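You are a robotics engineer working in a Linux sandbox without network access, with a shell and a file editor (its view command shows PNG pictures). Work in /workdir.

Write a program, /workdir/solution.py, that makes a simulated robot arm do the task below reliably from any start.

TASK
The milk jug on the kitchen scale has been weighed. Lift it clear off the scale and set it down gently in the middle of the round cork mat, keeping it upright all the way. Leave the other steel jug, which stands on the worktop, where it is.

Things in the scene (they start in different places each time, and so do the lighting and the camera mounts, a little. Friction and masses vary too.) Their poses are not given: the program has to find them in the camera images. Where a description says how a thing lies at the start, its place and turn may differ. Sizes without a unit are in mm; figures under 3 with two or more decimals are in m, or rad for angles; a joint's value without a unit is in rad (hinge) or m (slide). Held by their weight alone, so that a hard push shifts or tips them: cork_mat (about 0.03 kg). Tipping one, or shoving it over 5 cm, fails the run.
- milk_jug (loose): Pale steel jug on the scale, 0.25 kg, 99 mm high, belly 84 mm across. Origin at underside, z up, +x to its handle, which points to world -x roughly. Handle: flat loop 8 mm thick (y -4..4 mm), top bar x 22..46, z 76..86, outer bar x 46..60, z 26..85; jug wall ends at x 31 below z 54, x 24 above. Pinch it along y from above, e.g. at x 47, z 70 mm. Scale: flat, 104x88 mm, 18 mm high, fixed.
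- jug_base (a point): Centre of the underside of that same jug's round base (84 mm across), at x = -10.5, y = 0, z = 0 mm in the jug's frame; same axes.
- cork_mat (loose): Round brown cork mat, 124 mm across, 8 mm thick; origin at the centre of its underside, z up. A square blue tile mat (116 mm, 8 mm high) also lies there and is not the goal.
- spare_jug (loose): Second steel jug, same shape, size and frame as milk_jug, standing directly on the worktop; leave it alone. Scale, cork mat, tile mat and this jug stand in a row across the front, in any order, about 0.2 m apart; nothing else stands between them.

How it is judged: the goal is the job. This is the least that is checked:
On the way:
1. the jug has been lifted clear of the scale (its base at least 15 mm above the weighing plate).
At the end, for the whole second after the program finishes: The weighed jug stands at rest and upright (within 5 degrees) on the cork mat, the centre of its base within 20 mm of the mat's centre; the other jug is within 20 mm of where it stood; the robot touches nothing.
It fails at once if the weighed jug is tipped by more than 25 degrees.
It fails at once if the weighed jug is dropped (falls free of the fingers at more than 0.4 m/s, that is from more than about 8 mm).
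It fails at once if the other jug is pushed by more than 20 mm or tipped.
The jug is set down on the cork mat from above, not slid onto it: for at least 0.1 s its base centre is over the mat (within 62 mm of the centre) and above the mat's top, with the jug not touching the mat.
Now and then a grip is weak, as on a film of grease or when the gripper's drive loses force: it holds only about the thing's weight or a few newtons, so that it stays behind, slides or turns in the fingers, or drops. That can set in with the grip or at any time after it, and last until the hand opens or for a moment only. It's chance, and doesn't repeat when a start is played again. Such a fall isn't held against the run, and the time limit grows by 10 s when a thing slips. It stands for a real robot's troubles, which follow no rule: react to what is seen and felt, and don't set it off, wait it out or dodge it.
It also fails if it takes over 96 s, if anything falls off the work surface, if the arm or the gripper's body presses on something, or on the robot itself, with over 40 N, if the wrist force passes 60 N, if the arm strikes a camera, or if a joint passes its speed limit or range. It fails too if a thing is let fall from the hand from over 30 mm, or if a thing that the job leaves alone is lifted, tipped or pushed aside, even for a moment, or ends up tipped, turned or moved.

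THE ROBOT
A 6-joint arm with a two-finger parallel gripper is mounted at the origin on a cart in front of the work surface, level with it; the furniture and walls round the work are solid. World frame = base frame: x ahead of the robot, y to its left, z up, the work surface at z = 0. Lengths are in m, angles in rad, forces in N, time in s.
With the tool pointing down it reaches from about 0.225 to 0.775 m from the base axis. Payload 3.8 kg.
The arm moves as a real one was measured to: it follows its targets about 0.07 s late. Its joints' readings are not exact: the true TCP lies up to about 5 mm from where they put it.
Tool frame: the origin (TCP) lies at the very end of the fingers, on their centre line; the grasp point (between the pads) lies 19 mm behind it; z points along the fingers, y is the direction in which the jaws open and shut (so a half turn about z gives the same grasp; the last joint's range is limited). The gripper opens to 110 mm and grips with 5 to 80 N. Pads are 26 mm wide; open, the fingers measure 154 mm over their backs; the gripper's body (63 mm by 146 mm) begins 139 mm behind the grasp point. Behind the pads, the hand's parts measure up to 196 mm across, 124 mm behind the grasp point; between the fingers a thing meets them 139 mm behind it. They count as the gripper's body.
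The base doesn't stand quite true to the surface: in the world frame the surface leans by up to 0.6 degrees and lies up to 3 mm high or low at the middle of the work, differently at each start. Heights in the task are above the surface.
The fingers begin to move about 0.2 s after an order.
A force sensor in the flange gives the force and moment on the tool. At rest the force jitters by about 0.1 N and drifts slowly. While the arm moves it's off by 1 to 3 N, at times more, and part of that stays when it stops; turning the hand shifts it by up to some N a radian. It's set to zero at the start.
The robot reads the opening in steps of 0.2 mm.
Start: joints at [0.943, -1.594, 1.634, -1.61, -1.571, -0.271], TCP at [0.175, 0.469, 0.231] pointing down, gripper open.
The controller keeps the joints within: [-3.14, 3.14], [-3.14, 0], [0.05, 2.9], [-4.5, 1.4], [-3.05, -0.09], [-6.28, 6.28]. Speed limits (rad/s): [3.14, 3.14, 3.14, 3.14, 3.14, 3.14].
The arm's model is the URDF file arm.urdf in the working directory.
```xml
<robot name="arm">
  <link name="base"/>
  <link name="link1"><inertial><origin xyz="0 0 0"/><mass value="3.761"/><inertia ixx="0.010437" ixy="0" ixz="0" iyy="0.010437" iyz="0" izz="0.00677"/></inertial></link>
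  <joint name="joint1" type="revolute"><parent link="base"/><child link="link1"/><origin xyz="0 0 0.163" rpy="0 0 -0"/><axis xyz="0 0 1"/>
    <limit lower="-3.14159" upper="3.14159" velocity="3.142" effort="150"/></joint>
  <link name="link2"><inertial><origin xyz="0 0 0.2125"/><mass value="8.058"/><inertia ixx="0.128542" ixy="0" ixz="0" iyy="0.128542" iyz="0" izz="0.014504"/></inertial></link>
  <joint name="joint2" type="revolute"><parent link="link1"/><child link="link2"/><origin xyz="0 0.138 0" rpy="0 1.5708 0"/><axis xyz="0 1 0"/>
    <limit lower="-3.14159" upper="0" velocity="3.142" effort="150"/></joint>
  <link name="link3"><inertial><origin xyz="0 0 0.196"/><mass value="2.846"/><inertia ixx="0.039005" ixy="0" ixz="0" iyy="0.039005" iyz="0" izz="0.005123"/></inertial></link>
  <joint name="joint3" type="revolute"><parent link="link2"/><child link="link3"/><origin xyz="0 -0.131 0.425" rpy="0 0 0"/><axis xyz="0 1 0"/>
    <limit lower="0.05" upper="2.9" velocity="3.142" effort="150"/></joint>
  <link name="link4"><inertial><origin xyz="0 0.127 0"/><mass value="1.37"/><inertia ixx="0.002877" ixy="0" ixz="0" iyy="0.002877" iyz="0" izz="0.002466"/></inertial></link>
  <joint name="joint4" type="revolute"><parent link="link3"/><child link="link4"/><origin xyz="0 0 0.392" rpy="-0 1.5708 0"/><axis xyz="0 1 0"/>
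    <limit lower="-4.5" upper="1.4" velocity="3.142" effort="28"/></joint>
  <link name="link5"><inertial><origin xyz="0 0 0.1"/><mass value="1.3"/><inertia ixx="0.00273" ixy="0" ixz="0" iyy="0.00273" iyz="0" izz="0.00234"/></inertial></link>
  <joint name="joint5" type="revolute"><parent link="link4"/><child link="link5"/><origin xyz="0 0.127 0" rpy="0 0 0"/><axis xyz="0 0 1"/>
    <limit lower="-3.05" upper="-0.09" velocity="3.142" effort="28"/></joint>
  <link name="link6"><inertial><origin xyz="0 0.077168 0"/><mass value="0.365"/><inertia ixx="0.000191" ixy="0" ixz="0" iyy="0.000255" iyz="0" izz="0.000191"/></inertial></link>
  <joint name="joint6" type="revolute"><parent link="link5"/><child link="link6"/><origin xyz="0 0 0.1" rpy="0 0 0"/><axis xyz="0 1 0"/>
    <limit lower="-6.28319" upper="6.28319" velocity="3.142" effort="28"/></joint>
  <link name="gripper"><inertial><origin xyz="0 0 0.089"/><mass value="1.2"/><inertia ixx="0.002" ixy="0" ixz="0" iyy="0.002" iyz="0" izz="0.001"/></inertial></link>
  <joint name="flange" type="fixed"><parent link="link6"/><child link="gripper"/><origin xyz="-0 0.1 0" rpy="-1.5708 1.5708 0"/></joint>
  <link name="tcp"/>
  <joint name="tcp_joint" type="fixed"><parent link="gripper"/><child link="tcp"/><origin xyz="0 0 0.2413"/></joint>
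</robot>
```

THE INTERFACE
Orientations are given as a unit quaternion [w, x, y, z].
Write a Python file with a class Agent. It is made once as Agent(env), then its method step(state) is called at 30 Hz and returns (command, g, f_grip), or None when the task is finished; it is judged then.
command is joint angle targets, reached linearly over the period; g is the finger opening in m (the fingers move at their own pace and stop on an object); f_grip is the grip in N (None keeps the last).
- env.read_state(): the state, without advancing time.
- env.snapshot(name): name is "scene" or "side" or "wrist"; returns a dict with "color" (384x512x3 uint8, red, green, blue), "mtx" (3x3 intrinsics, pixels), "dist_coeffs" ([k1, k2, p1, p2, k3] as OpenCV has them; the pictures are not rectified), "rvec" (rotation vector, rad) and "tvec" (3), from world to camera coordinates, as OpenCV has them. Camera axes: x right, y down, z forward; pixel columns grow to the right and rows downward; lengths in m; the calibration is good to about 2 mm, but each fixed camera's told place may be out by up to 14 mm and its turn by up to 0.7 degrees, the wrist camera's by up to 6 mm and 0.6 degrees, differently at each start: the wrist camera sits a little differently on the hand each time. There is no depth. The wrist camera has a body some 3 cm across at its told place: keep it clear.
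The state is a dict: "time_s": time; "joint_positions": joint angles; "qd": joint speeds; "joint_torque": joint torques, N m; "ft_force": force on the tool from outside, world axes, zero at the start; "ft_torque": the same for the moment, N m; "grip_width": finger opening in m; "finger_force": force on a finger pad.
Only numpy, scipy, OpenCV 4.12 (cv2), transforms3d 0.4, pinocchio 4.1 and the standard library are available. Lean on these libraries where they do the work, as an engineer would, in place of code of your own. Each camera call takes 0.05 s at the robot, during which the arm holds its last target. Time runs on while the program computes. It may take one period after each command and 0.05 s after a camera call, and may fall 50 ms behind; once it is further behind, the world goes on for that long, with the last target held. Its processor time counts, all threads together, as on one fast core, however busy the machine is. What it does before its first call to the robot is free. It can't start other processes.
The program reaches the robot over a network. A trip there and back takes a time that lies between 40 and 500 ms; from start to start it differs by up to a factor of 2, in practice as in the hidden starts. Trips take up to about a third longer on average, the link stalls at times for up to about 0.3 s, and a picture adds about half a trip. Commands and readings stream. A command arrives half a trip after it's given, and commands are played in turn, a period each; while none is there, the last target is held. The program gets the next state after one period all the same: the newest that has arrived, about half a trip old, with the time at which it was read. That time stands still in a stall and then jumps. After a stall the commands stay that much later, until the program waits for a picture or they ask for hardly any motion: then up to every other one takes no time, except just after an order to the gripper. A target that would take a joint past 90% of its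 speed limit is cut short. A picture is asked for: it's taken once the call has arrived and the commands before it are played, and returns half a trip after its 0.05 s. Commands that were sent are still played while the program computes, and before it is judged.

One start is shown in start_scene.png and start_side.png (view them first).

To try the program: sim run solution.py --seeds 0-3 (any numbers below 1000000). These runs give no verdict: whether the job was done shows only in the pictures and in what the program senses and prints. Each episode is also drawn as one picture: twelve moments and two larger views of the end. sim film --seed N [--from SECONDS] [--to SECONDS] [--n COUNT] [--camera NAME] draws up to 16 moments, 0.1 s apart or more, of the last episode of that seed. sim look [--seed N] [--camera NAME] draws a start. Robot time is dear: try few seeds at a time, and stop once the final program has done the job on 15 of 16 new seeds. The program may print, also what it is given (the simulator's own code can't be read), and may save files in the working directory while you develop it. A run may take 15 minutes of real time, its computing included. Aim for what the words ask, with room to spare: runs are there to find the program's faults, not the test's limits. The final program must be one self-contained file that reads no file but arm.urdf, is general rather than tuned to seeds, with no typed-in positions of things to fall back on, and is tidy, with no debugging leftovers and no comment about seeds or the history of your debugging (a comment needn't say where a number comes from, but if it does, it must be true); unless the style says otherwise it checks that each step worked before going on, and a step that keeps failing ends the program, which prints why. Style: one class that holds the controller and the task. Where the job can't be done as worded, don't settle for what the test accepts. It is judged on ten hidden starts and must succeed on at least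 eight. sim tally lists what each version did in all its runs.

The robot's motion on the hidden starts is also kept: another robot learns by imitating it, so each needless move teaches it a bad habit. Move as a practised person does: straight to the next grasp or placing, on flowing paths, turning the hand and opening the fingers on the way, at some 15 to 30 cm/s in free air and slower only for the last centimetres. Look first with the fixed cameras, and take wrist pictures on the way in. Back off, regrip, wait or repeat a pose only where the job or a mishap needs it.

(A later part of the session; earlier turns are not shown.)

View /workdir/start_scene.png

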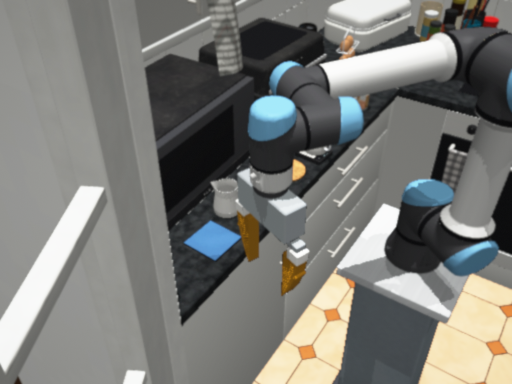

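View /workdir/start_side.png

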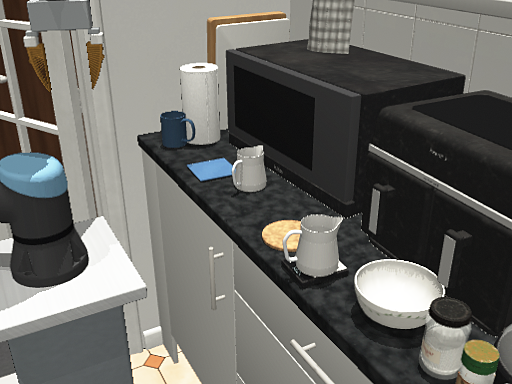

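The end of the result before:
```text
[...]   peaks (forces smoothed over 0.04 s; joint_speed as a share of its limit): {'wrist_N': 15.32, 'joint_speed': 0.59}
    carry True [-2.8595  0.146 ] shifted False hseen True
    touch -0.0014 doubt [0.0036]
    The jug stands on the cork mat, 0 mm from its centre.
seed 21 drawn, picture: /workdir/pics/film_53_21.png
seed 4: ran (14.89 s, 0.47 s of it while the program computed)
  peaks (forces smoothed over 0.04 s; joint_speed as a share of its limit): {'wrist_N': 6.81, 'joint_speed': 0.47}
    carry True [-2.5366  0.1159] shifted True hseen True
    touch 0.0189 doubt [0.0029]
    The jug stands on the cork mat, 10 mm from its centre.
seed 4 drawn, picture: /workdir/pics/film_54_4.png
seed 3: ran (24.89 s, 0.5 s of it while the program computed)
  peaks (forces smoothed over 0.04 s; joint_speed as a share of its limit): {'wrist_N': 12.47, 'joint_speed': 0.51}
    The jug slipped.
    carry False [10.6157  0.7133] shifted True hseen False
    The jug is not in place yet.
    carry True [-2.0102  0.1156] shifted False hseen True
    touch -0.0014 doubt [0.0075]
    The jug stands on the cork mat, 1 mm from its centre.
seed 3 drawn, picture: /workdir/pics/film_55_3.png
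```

```bash
cd /workdir && cat solution.py
```

```bash
cd /workdir && sim tally; ls; ls pics | tail -20
```

```text
"""Move the weighed milk jug from the kitchen scale onto the cork mat.

The side camera finds the row of things, and wrist pictures above the jug and
just short of the mat refine it. The wrist force sensor checks the hold and
feels the touchdown. A jug that slips is put down, found and taken again.

A pose is [x, y, z, yaw]. For a jug it is the centre of its base, with yaw the
direction of the spout; for the hand, which points down, it is the TCP, with
yaw the direction of the tool's x axis.
"""
from collections import deque
from functools import partial
from pathlib import Path
from types import SimpleNamespace

import cv2
import numpy as np
import pinocchio as pin
from scipy.optimize import least_squares, minimize

# Shapes, m. The profile lists radius and height; the handle is its centre line.
JUG_HEIGHT = 0.099
JUG_PROFILE = np.array([[0.040, 0.0], [0.042, 0.012], [0.0335, 0.072], [0.0345, 0.095]])
JUG_HANDLE = np.array([[-0.038, 0, 0.082], [-0.052, 0, 0.081], [-0.060, 0, 0.075], [-0.065, 0, 0.068],
                       [-0.066, 0, 0.056], [-0.066, 0, 0.045], [-0.061, 0, 0.033], [-0.055, 0, 0.023]])
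RIM_RADIUS, RIM_HEIGHT = 0.0342, 0.095
SCALE_HEIGHT = 0.018
MAT_RADIUS, MAT_HEIGHT = 0.062, 0.008
PAD_HALF_WIDTH, FINGER_TAPER = 0.013, 0.34
HAND_OUTLINE = np.array([[0.032, 0.073, 0], [0.032, -0.073, 0], [-0.032, -0.073, 0], [-0.095, 0, 0],
                         [-0.032, 0.073, 0]])  # gripper body and wrist camera, from above

# Search limits, m.
SEARCH_X, SEARCH_Y = (0.40, 0.60), (-0.42, 0.45)  # the free strip of worktop in front of the robot
ROW_PITCH = 0.2
BESIDE = 0.15  # the farthest the weighed jug may stand from the middle of the scale

# Handling. The pads cover both bars of the handle, and their tips lie next to the belly,
# which stops the jug from swinging far if the grip gives.
GRASP_REACH, GRASP_HEIGHT = 0.058, 0.046  # TCP behind and above the centre of the jug's base
HOVER_HEIGHT = 0.175  # TCP above the worktop for a look at the jug
LIFT_HEIGHT, CARRY_HEIGHT = SCALE_HEIGHT + 0.027, 0.036  # jug's base above the worktop
OPEN_WIDE, OPEN_NARROW = 0.110, 0.040
FIRM_GRIP, YIELDING_GRIP = 60.0, 20.0
SPEED, TURN_RATE, SLOW_SPEED, TOUCH_SPEED = 0.27, 1.3, 0.015, 0.0025
PERIOD = 1 / 30
ATTEMPTS = 4
UP, LEVEL = np.array([0, 0, 1, 0]), np.array([1, 1, 0, 1])  # pick those parts of a move


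class Agent:
    """Perception, motion and task. Methods that move the robot are generators that yield once a period."""

    def __init__(self, env):
        cv2.setNumThreads(1)
        self.env = env
        self.model = pin.buildModelFromUrdf(str(Path(__file__).with_name("arm.urdf")))
        self.data = self.model.createData()
        self.tcp = self.model.getFrameId("tcp")
        self.state = None
        self.readings = deque(maxlen=5)
        self.joints = self.hand = None  # as last commanded
        self.opening, self.grip = OPEN_WIDE, FIRM_GRIP
        self.free_load = np.zeros(2)  # load() with nothing in the hand
        self.mount_error = None  # wrist camera's true place less its told one, in the hand's frame
        self.worktop = 0.0  # its height where the jug first stood, as the arm measures it
        self.mat = self.spare = None
        self.mat_height_seen = False
        self.last_held = None  # the jug's pose when it was last between the fingers
        self.shifted = False  # the jug may have moved in the fingers
        self.script = self.run()

    def step(self, state):
        self.state = state
        if self.joints is None:
            self.joints = np.array(state["joint_positions"], float)
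            self.hand = self.hand_pose(self.joints)
        if not self.readings or state["time_s"] > self.readings[-1]["time_s"]:
            self.readings.append(state)
        try:
            next(self.script)
        except StopIteration:
            return None
        except RuntimeError as reason:
            print(f"Stopped: {reason}.")
            return None
        return self.joints, self.opening, self.grip

    # ---------------------------------------------------------------------- task

    def run(self):
        jug = yield from self.approach()
        distance = np.linalg.norm(self.mat[:2] - jug[:2])
        for attempt in range(ATTEMPTS):
            carried = (yield from self.grasp(jug)) and (yield from self.lift_off()) and (yield from self.carry())
            if carried:
                # The worktop may lean, so the mat's height is less certain the farther off it is.
                doubt = 0.002 + (0.003 if self.mat_height_seen else 0.008) * distance
                yield from self.set_down(doubt + (0.005 if attempt else 0.0))
            yield from self.release()
            view, jug = yield from self.find_again()
            self.locate_mat(view)
            offset = np.linalg.norm(jug[:2] - self.mat[:2])
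            if carried and offset < 0.012:
                print(f"The jug stands on the cork mat, {1000 * offset:.0f} mm from its centre.")
                return
            print("The jug is not in place yet.")
        raise RuntimeError(f"the jug was not in place after {ATTEMPTS} attempts")

    def approach(self):
        """Move above the weighed jug and return its pose; a doubtful choice of jug is checked from close up."""
        self.mat, guess, self.spare, sure = self.survey()
        for _ in range(2):
            yield from self.glide([self.leg(self.hover_for(guess) - self.hand)])
            view = self.wrist_view()
            jug = self.find_jug(view, guess, 0.07)
            if jug is not None:
                side_camera_error = np.clip(jug[:2] - guess[:2], -0.025, 0.025)
                self.mat[:2] += side_camera_error
                self.spare[:2] += side_camera_error
                on_scale, beside = sure and guess[2] > 0 and jug[2] > SCALE_HEIGHT / 2, False
                if not on_scale:
                    on_scale, beside = self.check_scale(view, jug)
                if on_scale or beside or sure:
                    self.worktop = jug[2] - SCALE_HEIGHT * on_scale
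                    if not on_scale:
                        print("No jug stands on the scale; taking the one beside it.")
                    return jug
                guess = jug
            guess, self.spare, sure = self.spare, guess, False
        raise RuntimeError("neither jug was found on or beside the scale")

    def grasp(self, jug):
        """Come down on the handle and pinch it; says whether it is held firmly."""
        goal = self.hand_for(jug)
        if np.max(self.placed(HAND_OUTLINE, goal)[..., 0]) > SEARCH_X[1] + 0.015:
            raise RuntimeError("the handle is too close to the appliances at the back")
        self.opening, self.grip = OPEN_NARROW, FIRM_GRIP
        self.last_held, self.shifted = jug, False
        self.free_load = self.load([self.env.read_state()])
        across = self.leg((goal - self.hand) * LEVEL, speed=0.15)
        down = self.leg((goal - self.hand) * UP, max(across.end - 0.45, 0.0), 0.18)
        if not (yield from self.glide([across, down], lambda: self.push() > 8)):
            print("The fingers met something on the way down.")
            return False

        def gripping():
            if self.state["grip_width"] > 0.8 * OPEN_NARROW and self.push() < 4:
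                self.free_load = self.load(list(self.readings)[-3:])
            return self.state["finger_force"] > 0.8 * FIRM_GRIP

        self.opening = 0.0
        if (yield from self.wait(gripping, 2.0)) and self.pinching() and self.push() < 15:
            return True
        print("The fingers did not get a firm hold of the handle.")
        return False

    def lift_off(self):
        """Ease the jug up until its weight and its leverage are felt; put it back if they are not."""
        start = self.hand[2]
        for _ in range(round(2.2 / PERIOD)):
            push, lever = self.load(self.readings) - self.free_load
            if self.measured_hand()[2] > start + 0.003 and push < -0.8 and lever > 0.055:
                return True
            self.command(self.hand + UP * min(SLOW_SPEED * PERIOD, start + 0.018 - self.hand[2]))
            yield
        print("The jug did not come up with the hand.")
        yield from self.lower_carefully(start)
        return False

    def carry(self):
        """Take the jug to just short of the mat and look at the mat; says whether the jug is still held."""
        width = self.state["grip_width"]

        def slipping():
            if self.pinching():
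                self.last_held = self.jug_for(self.measured_hand())
            if abs(self.state["grip_width"] - width) > 0.00015 or self.state["finger_force"] < 0.8 * FIRM_GRIP:
                self.shifted = True
            push, lever = self.load(self.readings) - self.free_load
            return not self.pinching() or push > (-0.4 if lever > 0.04 else -1.2)

        for _ in range(ATTEMPTS):
            arrived = yield from self.glide(self.arc(), slipping)
            if arrived:
                self.mat_height_seen = self.locate_mat(self.wrist_view())
                yield
            else:
                self.shifted = True
                yield from self.settle()
            if slipping():
                break
            if arrived:
                return True
        print("The jug slipped.")
        yield from self.lower_carefully(self.worktop + GRASP_HEIGHT)
        return False

    def arc(self):
        """Strokes that raise the jug and take it towards the mat, over the other jug if that is in the way."""
        start = self.jug_for(self.hand)
        length = max(np.linalg.norm(self.mat[:2] - start[:2]), 1e-6)
        line = (self.mat[:2] - start[:2]) / length
        along = (self.spare[:2] - start[:2]) @ line
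        over = 0 < along < length or start[2] > self.worktop + LIFT_HEIGHT + 0.01
        # Stopping short leaves more of the mat in view beside the fingers.
        length -= min(length, np.clip(length - along - 0.15, 0.0, 0.04) if over else 0.04)
        goal = self.hand_for([*(start[:2] + length * line), self.worktop + CARRY_HEIGHT, np.clip(start[3], -0.8, 0.8)])
        move = (goal - self.hand) * LEVEL
        top = self.worktop + GRASP_HEIGHT + (JUG_HEIGHT + 0.028 if over else LIFT_HEIGHT)
        rise, fall = UP * (top - self.hand[2]), UP * (goal[2] - top)
        if not over:
            up = self.leg(rise, speed=0.1)
            across = self.leg(move, 0.5 * up.end if rise[2] > 0.02 else 0.0)
            return [up, across, self.leg(fall, max(up.end, across.end - 1.0), 0.02)]
        up, across = self.leg(rise, speed=0.2), self.leg(move)
        times = np.arange(0, across.end, PERIOD)
        gaps = np.abs(length * self.progress(across, times) - along)
        passing = times[gaps < max(0.13, gaps.min() + 0.01)]
        delay = max(0.2 * up.end, 0.8 * up.end - passing[0])
        return [up, self.leg(move, delay), self.leg(fall, delay + passing[-1] - 0.15, 0.2)]

    def set_down(self, doubt):
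        """Lower the jug onto the middle of the mat, whose height is known to within doubt."""
        goal = self.hand_for([*self.mat, self.hand[3]]) + UP * doubt
        across = self.leg((goal - self.hand) * LEVEL, speed=0.15)
        if self.shifted:
            yield from self.glide([across])
            yield from self.lower_carefully(goal[2])
        else:
            down = self.leg((goal - self.hand) * UP, max(across.end - 0.55, 0.0), 0.08)
            yield from self.glide([across, down], lambda: self.push() > 1 or not self.pinching())
        # The contact is stiff and is felt late, so the target never runs far ahead of the arm.
        while self.pinching() and self.load([self.state])[0] < self.free_load[0] + 0.5:
            if self.hand[2] < goal[2] - 0.03:
                raise RuntimeError("the mat was not felt under the jug")
            floor = min(self.measured_hand()[2], goal[2]) - 0.0016
            self.command(self.hand - UP * np.clip(self.hand[2] - floor, 0, TOUCH_SPEED * PERIOD))
            yield
        self.last_held = self.jug_for(self.hand)

    def lower_carefully(self, floor):
        """Lower a jug that may hang low until it rests, with a grip light enough to let it right itself."""
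        self.grip = YIELDING_GRIP
        while self.pinching() and self.push() < 3 and self.hand[2] > floor + 1e-6:
            self.command(self.hand - UP * min(SLOW_SPEED * PERIOD, self.hand[2] - floor))
            yield

    def release(self):
        if self.pinching():
            self.last_held = self.jug_for(self.hand)
        self.opening = OPEN_NARROW
        if not (yield from self.wait(lambda: self.state["grip_width"] > 0.014, 3.0)):
            raise RuntimeError("the gripper does not open")

    def find_again(self):
        """Rise clear of the jug and look at it from above; returns the view and the jug's pose."""
        def widen_once_clear():
            if self.hand[2] > self.worktop + SCALE_HEIGHT + JUG_HEIGHT:
                self.opening = OPEN_WIDE

        guess = np.r_[self.last_held[:2], self.worktop + MAT_HEIGHT, self.last_held[3]]
        for attempt in range(3):
            move = self.hover_for(guess) - self.hand
            up = self.leg(move * UP, speed=0.2)
            yield from self.glide([up, self.leg(move * LEVEL, 0.7 * up.end)], widen_once_clear)
            yield from self.wait(lambda: False, 0.2)  # for the fingers to clear the picture
            view = self.wrist_view()
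            self.hide_jug(view, self.spare)
            jug = self.find_jug(view, guess, 0.03)
            if jug is None:
                jug = self.find_jug(view, guess, 0.12)
            if jug is None or np.linalg.norm(jug[:2] - self.spare[:2]) < 0.06:
                jugs = self.find_jugs(self.take_view("side"))
                guess = max(jugs, key=lambda other: np.linalg.norm(other[:2] - self.spare[:2]))
            elif attempt == 0 and np.linalg.norm(jug[:2] - guess[:2]) > 0.05:
                guess = jug
            else:
                return view, jug
        raise RuntimeError("the jug was not found standing upright")

    @staticmethod
    def hand_for(jug):
        x, y, z, yaw = jug
        return np.array([x - GRASP_REACH * np.cos(yaw), y - GRASP_REACH * np.sin(yaw), z + GRASP_HEIGHT, yaw])

    @staticmethod
    def jug_for(hand):
        x, y, z, yaw = hand
        return np.array([x + GRASP_REACH * np.cos(yaw), y + GRASP_REACH * np.sin(yaw), z - GRASP_HEIGHT, yaw])

    def hover_for(self, jug):
        pose = self.hand_for([*jug[:3], np.clip(jug[3], -0.9, 0.9)])
        pose[2] = self.worktop + HOVER_HEIGHT
        return pose

    # ---------------------------------------------------------- motion and touch

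    def tool_frame(self, joints):
        pin.framesForwardKinematics(self.model, self.data, np.asarray(joints, float))
        return self.data.oMf[self.tcp].copy()

    def hand_pose(self, joints):
        frame = self.tool_frame(joints)
        return np.r_[frame.translation, np.arctan2(frame.rotation[1, 0], frame.rotation[0, 0])]
< truncated lines 306-469 >
....distanceTransform(pale.astype(np.uint8), cv2.DIST_L2, 3) > 0.043 * pixels_per_m
        view.clear[pale & (cv2.distanceTransform((~core).astype(np.uint8), cv2.DIST_L2, 3) < 0.075 * pixels_per_m)] = 0

    @staticmethod
    def placed(shape, poses):
        """The shape's points in the world, once for each pose."""
        x, y, z, yaw = np.atleast_2d(poses).T[:, :, None]
        cos, sin = np.cos(yaw), np.sin(yaw)
        return np.stack([x + cos * shape[:, 0] - sin * shape[:, 1],
                         y + sin * shape[:, 0] + cos * shape[:, 1], z + shape[:, 2]], axis=-1)

    def facing(self, view, shape, poses):
        """Like placed, but with the shape's x axis turned to the camera."""
        poses = np.array(poses, ndmin=2)
        poses[:, 3] = np.arctan2(view.eye[1] - poses[:, 1], view.eye[0] - poses[:, 0])
        return self.placed(shape, poses)

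    @staticmethod
    def ring(radius, z, angles):
        return np.stack(np.broadcast_arrays(radius * np.cos(angles), radius * np.sin(angles), z), axis=-1)

    def rim(self, grow=0.0):
        """The jug's rim with its spout."""
        angles = np.linspace(-np.pi, np.pi, 72, endpoint=False)
        spout = np.exp(-np.abs(angles / 0.277) ** 1.5)
        return self.ring(RIM_RADIUS + grow + 0.0154 * spout, RIM_HEIGHT + 0.0035 * spout, angles)

    @staticmethod
    def grid(*axes):
        return np.stack(np.meshgrid(*axes, indexing="ij"), axis=-1).reshape(-1, len(axes)).astype(float)

    @staticmethod
    def span(centre, reach, step):
        return centre + step * np.arange(-round(reach / step), round(reach / step) + 1)

    @staticmethod
    def polish(score, start, steps):
        """Maximise score near start, over the coordinates whose step is not zero."""
        basis = np.diag(steps)[np.flatnonzero(steps)]
        count = len(basis)
        result = minimize(lambda u: -score((start + u @ basis)[None])[0], np.zeros(count), method="Nelder-Mead",
                          options={"initial_simplex": np.eye(count + 1, count, -1), "xatol": 0.05, "fatol": 0.01,
                                   "maxfev": 160})
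        return start + result.x @ basis, -result.fun

    # --------------------------------------------------------------- recognition

    def survey(self):
        """The mat, the weighed jug and the other jug from the side camera, and whether the choice of jug is sure."""
        view = self.take_view("side")
        mat, seen = self.find_mat(view, np.arange(*SEARCH_X, 0.008), np.arange(*SEARCH_Y, 0.008), MAT_HEIGHT)
        if seen < 0.2:
            raise RuntimeError("the cork mat is not in sight")
        jugs = self.find_jugs(view)
        self.hide_crockery(view, min(jugs, key=lambda jug: np.linalg.norm(jug[:3] - view.eye)))
        tile = self.find_tile(view)

        def irregularity(spare, scales):
            """How badly the two mats, this jug and each of the scale poses make up an evenly spaced row."""
            row = np.stack(np.broadcast_arrays(mat[:2], tile[:2], spare[:2], scales[:, :2]), axis=1)
            row[..., 1] -= ROW_PITCH * row[..., 1].argsort().argsort()
            weights = [1, 1, 1, 0.3]
            row -= np.average(row, axis=1, weights=weights, keepdims=True)
            return np.average(np.sum(row ** 2, axis=2), axis=1, weights=weights) / 0.015 ** 2

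        scales, matches = zip(*(self.find_scale(view, jug, partial(irregularity, spare))
                                for jug, spare in (jugs, jugs[::-1])))
        if np.linalg.norm(scales[0][:2] - scales[1][:2]) < 0.03:  # the scale is close to both jugs
            matches = [20 * self.stands_on(jug, scales[0]) - irregularity(spare, scales[0][None])[0]
                       for jug, spare in (jugs, jugs[::-1])]
        first = np.argmax(matches)
        jug, spare = jugs[first], jugs[1 - first]
        for pose, z in ((jug, SCALE_HEIGHT * self.stands_on(jug, scales[first])), (spare, 0.0)):
            sight = pose[:3] + [0, 0, JUG_HEIGHT / 2] - view.eye
            pose[:2] += sight[:2] * (z - pose[2]) / sight[2]
            pose[2] = z
        return mat, jug, spare, np.ptp(matches) > 20

    def find_jugs(self, view):
        """Both jugs in a slanting view, taken to stand at half the scale's height; they are then blocked out."""
        def outline(poses, grow):
            heights, arc = np.linspace(0.012, 0.09, 8), np.linspace(-1.1, 1.1, 8)
            radii = np.interp(heights, JUG_PROFILE[:, 1], JUG_PROFILE[:, 0]) + grow
            shape = np.vstack([self.ring(radii, heights, np.pi / 2), self.ring(radii, heights, -np.pi / 2),
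                               self.ring(JUG_PROFILE[0, 0] + grow / 2, -grow, arc),
                               self.ring(RIM_RADIUS + grow / 2, RIM_HEIGHT + grow, arc + np.pi)])
            return self.facing(view, shape, poses)

        def pale_body(poses):
            core, inner, outer = (outline(poses, grow) for grow in (-0.025, -0.004, 0.004))
            pale = self.sample(view, view.pale, inner)
            edges = self.sample(view, view.clear, inner) * (pale - self.sample(view, view.pale, outer))
            return (edges + pale + self.sample(view, view.pale, core)).mean(axis=1)

        def sharp_edges(poses):
            front_rim = self.facing(view, self.ring(RIM_RADIUS, RIM_HEIGHT, np.linspace(-1.5, 1.5, 24)), poses)
            return (self.contrast(view, outline(poses, -0.002), outline(poses, 0.002))
                    + 2 * self.sample(view, glints, front_rim).mean(axis=1))

        def handle_and_spout(poses):
            spout = self.sample(view, view.pale, self.placed(np.array([[0.042, 0.0, RIM_HEIGHT]]), poses))
            return self.sample(view, bars, self.placed(JUG_HANDLE, poses)).mean(axis=1) + 0.2 * spout[:, 0]

        self.rate_shades(view)
        glints, bars = self.bright_lines(view, 3), self.bright_lines(view, 7)
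        poses = self.grid(np.arange(*SEARCH_X, 0.005), np.arange(*SEARCH_Y, 0.007), [SCALE_HEIGHT / 2], [0.0])
        jugs = []
        for _ in range(2):
            likely = poses[np.argsort(pale_body(poses))[-250:]]
            near = (likely[:, None] + self.grid([-0.0017, 0, 0.0017], [-0.0023, 0, 0.0023], [0], [0])).reshape(-1, 4)
            body = near[np.argmax(sharp_edges(near) + 0.5 * pale_body(near))]
            if pale_body(body)[0] < 1.5:
                raise RuntimeError("the side camera does not show two upright jugs")
            turns = self.grid(*body[:3, None], self.span(0.0, 1.3, 0.05))
            jugs.append(turns[np.argmax(handle_and_spout(turns))])
            self.hide_jug(view, jugs[-1])
            poses = poses[np.linalg.norm(poses[:, :2] - body[:2], axis=1) > 0.08]
        return jugs

    def find_jug(self, view, guess, reach):
        """The pose of an upright jug near the guess in a wrist view, or None; the jug is then blocked out."""
        shade, clear = np.log(view.low), cv2.erode(view.clear, np.ones((3, 3)))
        slope = cv2.magnitude(cv2.Sobel(shade, -1, 1, 0), cv2.Sobel(shade, -1, 0, 1))
        edges = cv2.GaussianBlur(np.tanh(slope) * clear, (0, 0), 1.5)
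        glints = cv2.GaussianBlur(self.bright_lines(view, 3) * clear, (0, 0), 0.8)
        bars = self.bright_lines(view, 15) * clear
        rim, rim_in, rim_out = (self.rim(grow) for grow in (0.0, -0.0005, 0.0019))
        belly, belly_in, belly_out = (self.ring(0.0418 + grow, 0.010, np.linspace(-1.6, 1.6, 32))
                                      for grow in (0.0, -0.0012, 0.0012))

        def rough(poses):
            return (self.sample(view, edges, self.placed(rim[::2], poses)).mean(axis=1)
                    + 0.7 * self.sample(view, edges, self.facing(view, belly[::2], poses)).mean(axis=1))

        def fine(poses):
            return (self.contrast(view, self.placed(rim_in, poses), self.placed(rim_out, poses))
                    + self.sample(view, glints, self.placed(rim, poses)).mean(axis=1)
                    + 0.5 * self.contrast(view, self.facing(view, belly_in, poses), self.facing(view, belly_out, poses))
                    + 0.2 * self.sample(view, bars, self.placed(JUG_HANDLE, poses)).mean(axis=1))

        poses = self.grid(self.span(guess[0], reach, 0.003), self.span(guess[1], reach, 0.003),
                          self.span(guess[2], 0.01, 0.01), guess[3:])
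        likely = poses[np.argsort(rough(poses))[-20:]]
        poses = np.vstack([self.grid(*pose[:3, None], np.arange(-np.pi, np.pi, 0.09)) for pose in likely])
        starts = poses[np.argsort(rough(poses) + fine(poses))[-2:]]
        jug, match = max((self.polish(fine, start, [0.001, 0.001, 0.004, 0.05]) for start in starts),
                         key=lambda fit: fit[1])
        if match < 0.85:
            return None
        self.hide_jug(view, jug)
        return jug

    def find_scale(self, view, jug, penalty=lambda poses: 0.0):
        """The best match for the scale (white plate, black body, lit digits) near a jug, and its score."""
        def rectangle(x0, x1, half_y, z):
            return np.vstack([self.grid(np.linspace(x0, x1, 8), [-half_y, half_y], [z]),
                              self.grid([x0, x1], np.linspace(-half_y, half_y, 8), [z])])

        plate = np.vstack([rectangle(-0.021, 0.043, 0.035, 0.0), rectangle(-0.011, 0.033, 0.025, 0.0)[::2]])
        panel = self.grid([-0.045, -0.033], np.linspace(-0.036, 0.036, 6), [0.0])
        digits = self.grid([-0.039], np.linspace(-0.016, 0.016, 5), [0.0])
        walls = rectangle(-0.052, 0.052, 0.044, -SCALE_HEIGHT / 2)
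        around = rectangle(-0.059, 0.059, 0.051, -SCALE_HEIGHT)
        dark = cv2.morphologyEx(view.dark, cv2.MORPH_CLOSE, np.ones((3, 3)))
        white, black = view.clear * (2 * view.pale - 1), view.clear * (dark - 0.3)
        lit = cv2.dilate(view.clear * view.pale * (dark > -0.5), np.ones((2, 2)))
        ground = view.clear * (-view.pale - 0.5 * np.maximum(dark - 0.2, 0))

        def score(poses):
            def total(image, shape, weights=1.0):
                return np.sum(weights * self.sample(view, image, self.placed(shape, poses)), axis=1)

            sides = self.placed(walls, poses)[..., :2]
            shown = np.sum((sides - poses[:, None, :2]) * (view.eye[:2] - sides), axis=-1) > 0
            return (total(white, plate, 1.5) + total(black, panel, 0.5) + total(lit, digits, 1.5)
                    + total(black, walls, shown) + total(ground, around)
                    - 3 * ~self.stands_on(jug, poses) - penalty(poses))

        poses = self.grid(self.span(jug[0], BESIDE, 0.008), self.span(jug[1], BESIDE, 0.008),
                          [SCALE_HEIGHT], self.span(0.0, 0.75, 0.25))
        poses = poses[(np.linalg.norm(poses[:, :2] - jug[:2], axis=1) < BESIDE)
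                      & (np.abs(poses[:, 0] - np.mean(SEARCH_X)) < 0.07) & (np.abs(poses[:, 1]) < 0.9 * SEARCH_Y[1])]
        return self.polish(score, poses[np.argmax(score(poses))], [0.004, 0.004, 0, 0.1])

    @staticmethod
    def stands_on(jug, scale):
        return np.linalg.norm(scale[..., :2] - jug[:2], axis=-1) < 0.07

    def check_scale(self, view, jug):
        """Whether the jug in a wrist view stands on the scale, and whether an empty scale is beside it."""
        self.rate_shades(view)
        if np.linalg.norm(self.spare[:2] - jug[:2]) < BESIDE + 0.1:
            if self.find_jug(view, self.spare, 0.04) is None:
                self.hide_jug(view, self.spare)
        self.hide_crockery(view, jug)
        scale, match = self.find_scale(view, jug)
        under = self.stands_on(jug, scale)
        # The jug's measured height decides; the sight of the scale tips a close call.
        raised = jug[2] + (0.004 if under and match > 8 else -0.004) > SCALE_HEIGHT / 2
        return raised, match > 15 and not under and not self.stands_on(self.spare, scale)

    def find_tile(self, view):
        blue = view.clear * np.clip(-view.warmth / 0.1 - 1, -1, 1)
        poses = self.grid(np.arange(*SEARCH_X, 0.01), np.arange(*SEARCH_Y, 0.01), [MAT_HEIGHT], [0.0])
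        patch = self.grid(*[np.linspace(-0.05, 0.05, 7)] * 2, [0.0])
        return poses[np.argmax(self.sample(view, blue, self.placed(patch, poses)).sum(axis=1))]

    def find_mat(self, view, xs, ys, z):
        """The centre of the cork mat's top at height z, and how much of its edge was seen (0..1)."""
        cork = np.clip((view.warmth - 0.10) / 0.12, 0, 1)
        angles = np.linspace(0, 2 * np.pi, 60, endpoint=False)

        def score(poses, gap):
            inner, outer = (self.placed(self.ring(MAT_RADIUS + grow, 0.0, angles), poses) for grow in (-gap, gap))
            clear = self.sample(view, view.clear, inner) * self.sample(view, view.clear, outer)
            return (clear * (self.sample(view, cork, inner) - self.sample(view, cork, outer))).mean(axis=1)

        poses = self.grid(xs, ys, [z], [0.0])
        best = poses[np.argmax(score(poses, 0.008))]
        best, _ = self.polish(lambda near: score(near, 0.004) + score(near, 0.002), best, [0.003, 0.003, 0, 0])
        return best[:3], score(best[None], 0.006)[0]

    def measure_mat(self, view, mat):
        """Fit a circle to the mat's edge in a close view; its apparent size gives the height as well."""
        outward = self.ring(1.0, 0.0, np.linspace(0, 2 * np.pi, 180, endpoint=False))
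        offsets = self.span(0.0, 0.005, 0.00025)
        spokes = mat + outward[:, None] * (MAT_RADIUS + offsets[:, None])
        spokes[outward @ (view.eye - mat) > MAT_RADIUS, :, 2] -= MAT_HEIGHT / 2  # the mat's side shows there
        colour = self.sample(view, view.high - view.low, spokes)
        fall = colour[:, :-8] - colour[:, 8:]
        good = (self.sample(view, view.clear, spokes).min(axis=1) > 0.99) & (fall.max(axis=1) > 10)
        if good.mean() < 0.25:
            return None
        terms = np.column_stack([outward[good, :2], np.ones(good.sum())])
        edge = offsets[4 + fall[good].argmax(axis=1)]
        dx, dy, growth = least_squares(lambda u: terms @ u - edge, np.zeros(3), loss="soft_l1", f_scale=0.0005,
                                       x_scale=0.001, gtol=None).x
        return view.eye + (mat + [dx, dy, 0] - view.eye) * MAT_RADIUS / (MAT_RADIUS + growth)

    def locate_mat(self, view):
        """Refine the mat's place from a wrist view as far as it shows; says whether its height was measured."""
        self.mat[2] = expected = self.worktop + MAT_HEIGHT
        if self.opening == 0:
            self.hide_jug(view, self.jug_for(self.hand))
        mat, seen = self.find_mat(view, self.span(self.mat[0], 0.06, 0.005), self.span(self.mat[1], 0.06, 0.005),
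                                  expected)
        if seen < 0.15:
            return False
        self.mat, measured = mat, self.measure_mat(view, mat)
        if measured is None or abs(measured[2] - expected) > 0.008:
            return False
        height = (measured[2] + expected) / 2
        self.mat = view.eye + (measured - view.eye) * (height - view.eye[2]) / (measured[2] - view.eye[2])
        return True
```

```text
versions 1-13: 34 runs
version 14, inj.py: 1 runs, on seeds 4; peak wrist force 4 N, highest fall 56 mm, largest shift of a thing to be left alone 34 mm
version 15, inj.py: 1 runs, on seeds 1; peak wrist force 6 N, highest fall 16 mm, largest shift of a thing to be left alone 0 mm
version 16, inj.py: 1 runs, on seeds 11; peak wrist force 15 N, highest fall 5 mm, largest shift of a thing to be left alone 0 mm
version 17, inj.py: 1 runs, on seeds 11; peak wrist force 10 N, highest fall 5 mm, largest shift of a thing to be left alone 0 mm
version 18, inj.py: 1 runs, on seeds 4; peak wrist force 6 N, highest fall 1 mm, largest shift of a thing to be left alone 0 mm
version 19, dev.py: 6 runs, on seeds 18-20,80,92,125; peak wrist force 19 N, highest fall 0 mm, largest shift of a thing to be left alone 194 mm
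version 20, inj.py: 3 runs, on seeds 21,27; peak wrist force 16 N, highest fall 0 mm, largest shift of a thing to be left alone 0 mm
version 21, dev.py: 2 runs, on seeds 89,125; peak wrist force 13 N, highest fall 0 mm, largest shift of a thing to be left alone 0 mm
version 22, inj.py: 2 runs, on seeds 12,21; peak wrist force 4 N, highest fall 0 mm, largest shift of a thing to be left alone 0 mm
version 23, inj.py: 1 runs, on seeds 21; peak wrist force 15 N, highest fall 0 mm, largest shift of a thing to be left alone 0 mm
version 24, inj.py: 1 runs, on seeds 4; peak wrist force 7 N, highest fall 0 mm, largest shift of a thing to be left alone 0 mm
version 25, inj.py: 1 runs, on seeds 3; peak wrist force 12 N, highest fall 1 mm, largest shift of a thing to be left alone 0 mm
The program as it stands hasn't run.
arm.urdf
build.sh
common.py
ctrl.txt
data
dev.py
devtail.txt
exp.txt
fitmodel.py
head.txt
inj.py
inj.sh
inject.txt
looks
m1.png
m2.png
m3.png
meas.py
mkcal.py
pick.py
pics
probe.py
probe2.py
s0.png
s1.png
s2.png
s3.png
s4.png
show.py
side.log
side_old.log
sig.py
solution.py
start_scene.png
start_side.png
t2.py
t3.py
t4.py
tmat.py
tside.py
tside2.py
twrist.py
vision.txt
wrist.txt
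look_86.png
look_87.png
look_88.png
look_89.png
look_9.png
look_90.png
look_91.png
look_92.png
look_93.png
look_94.png
look_95.png
look_96.png
look_97.png
look_98.png
look_99.png
part_0_9.png
part_1_4.png
part_2_4.png
part_3_11.png
part_4_21.png
```

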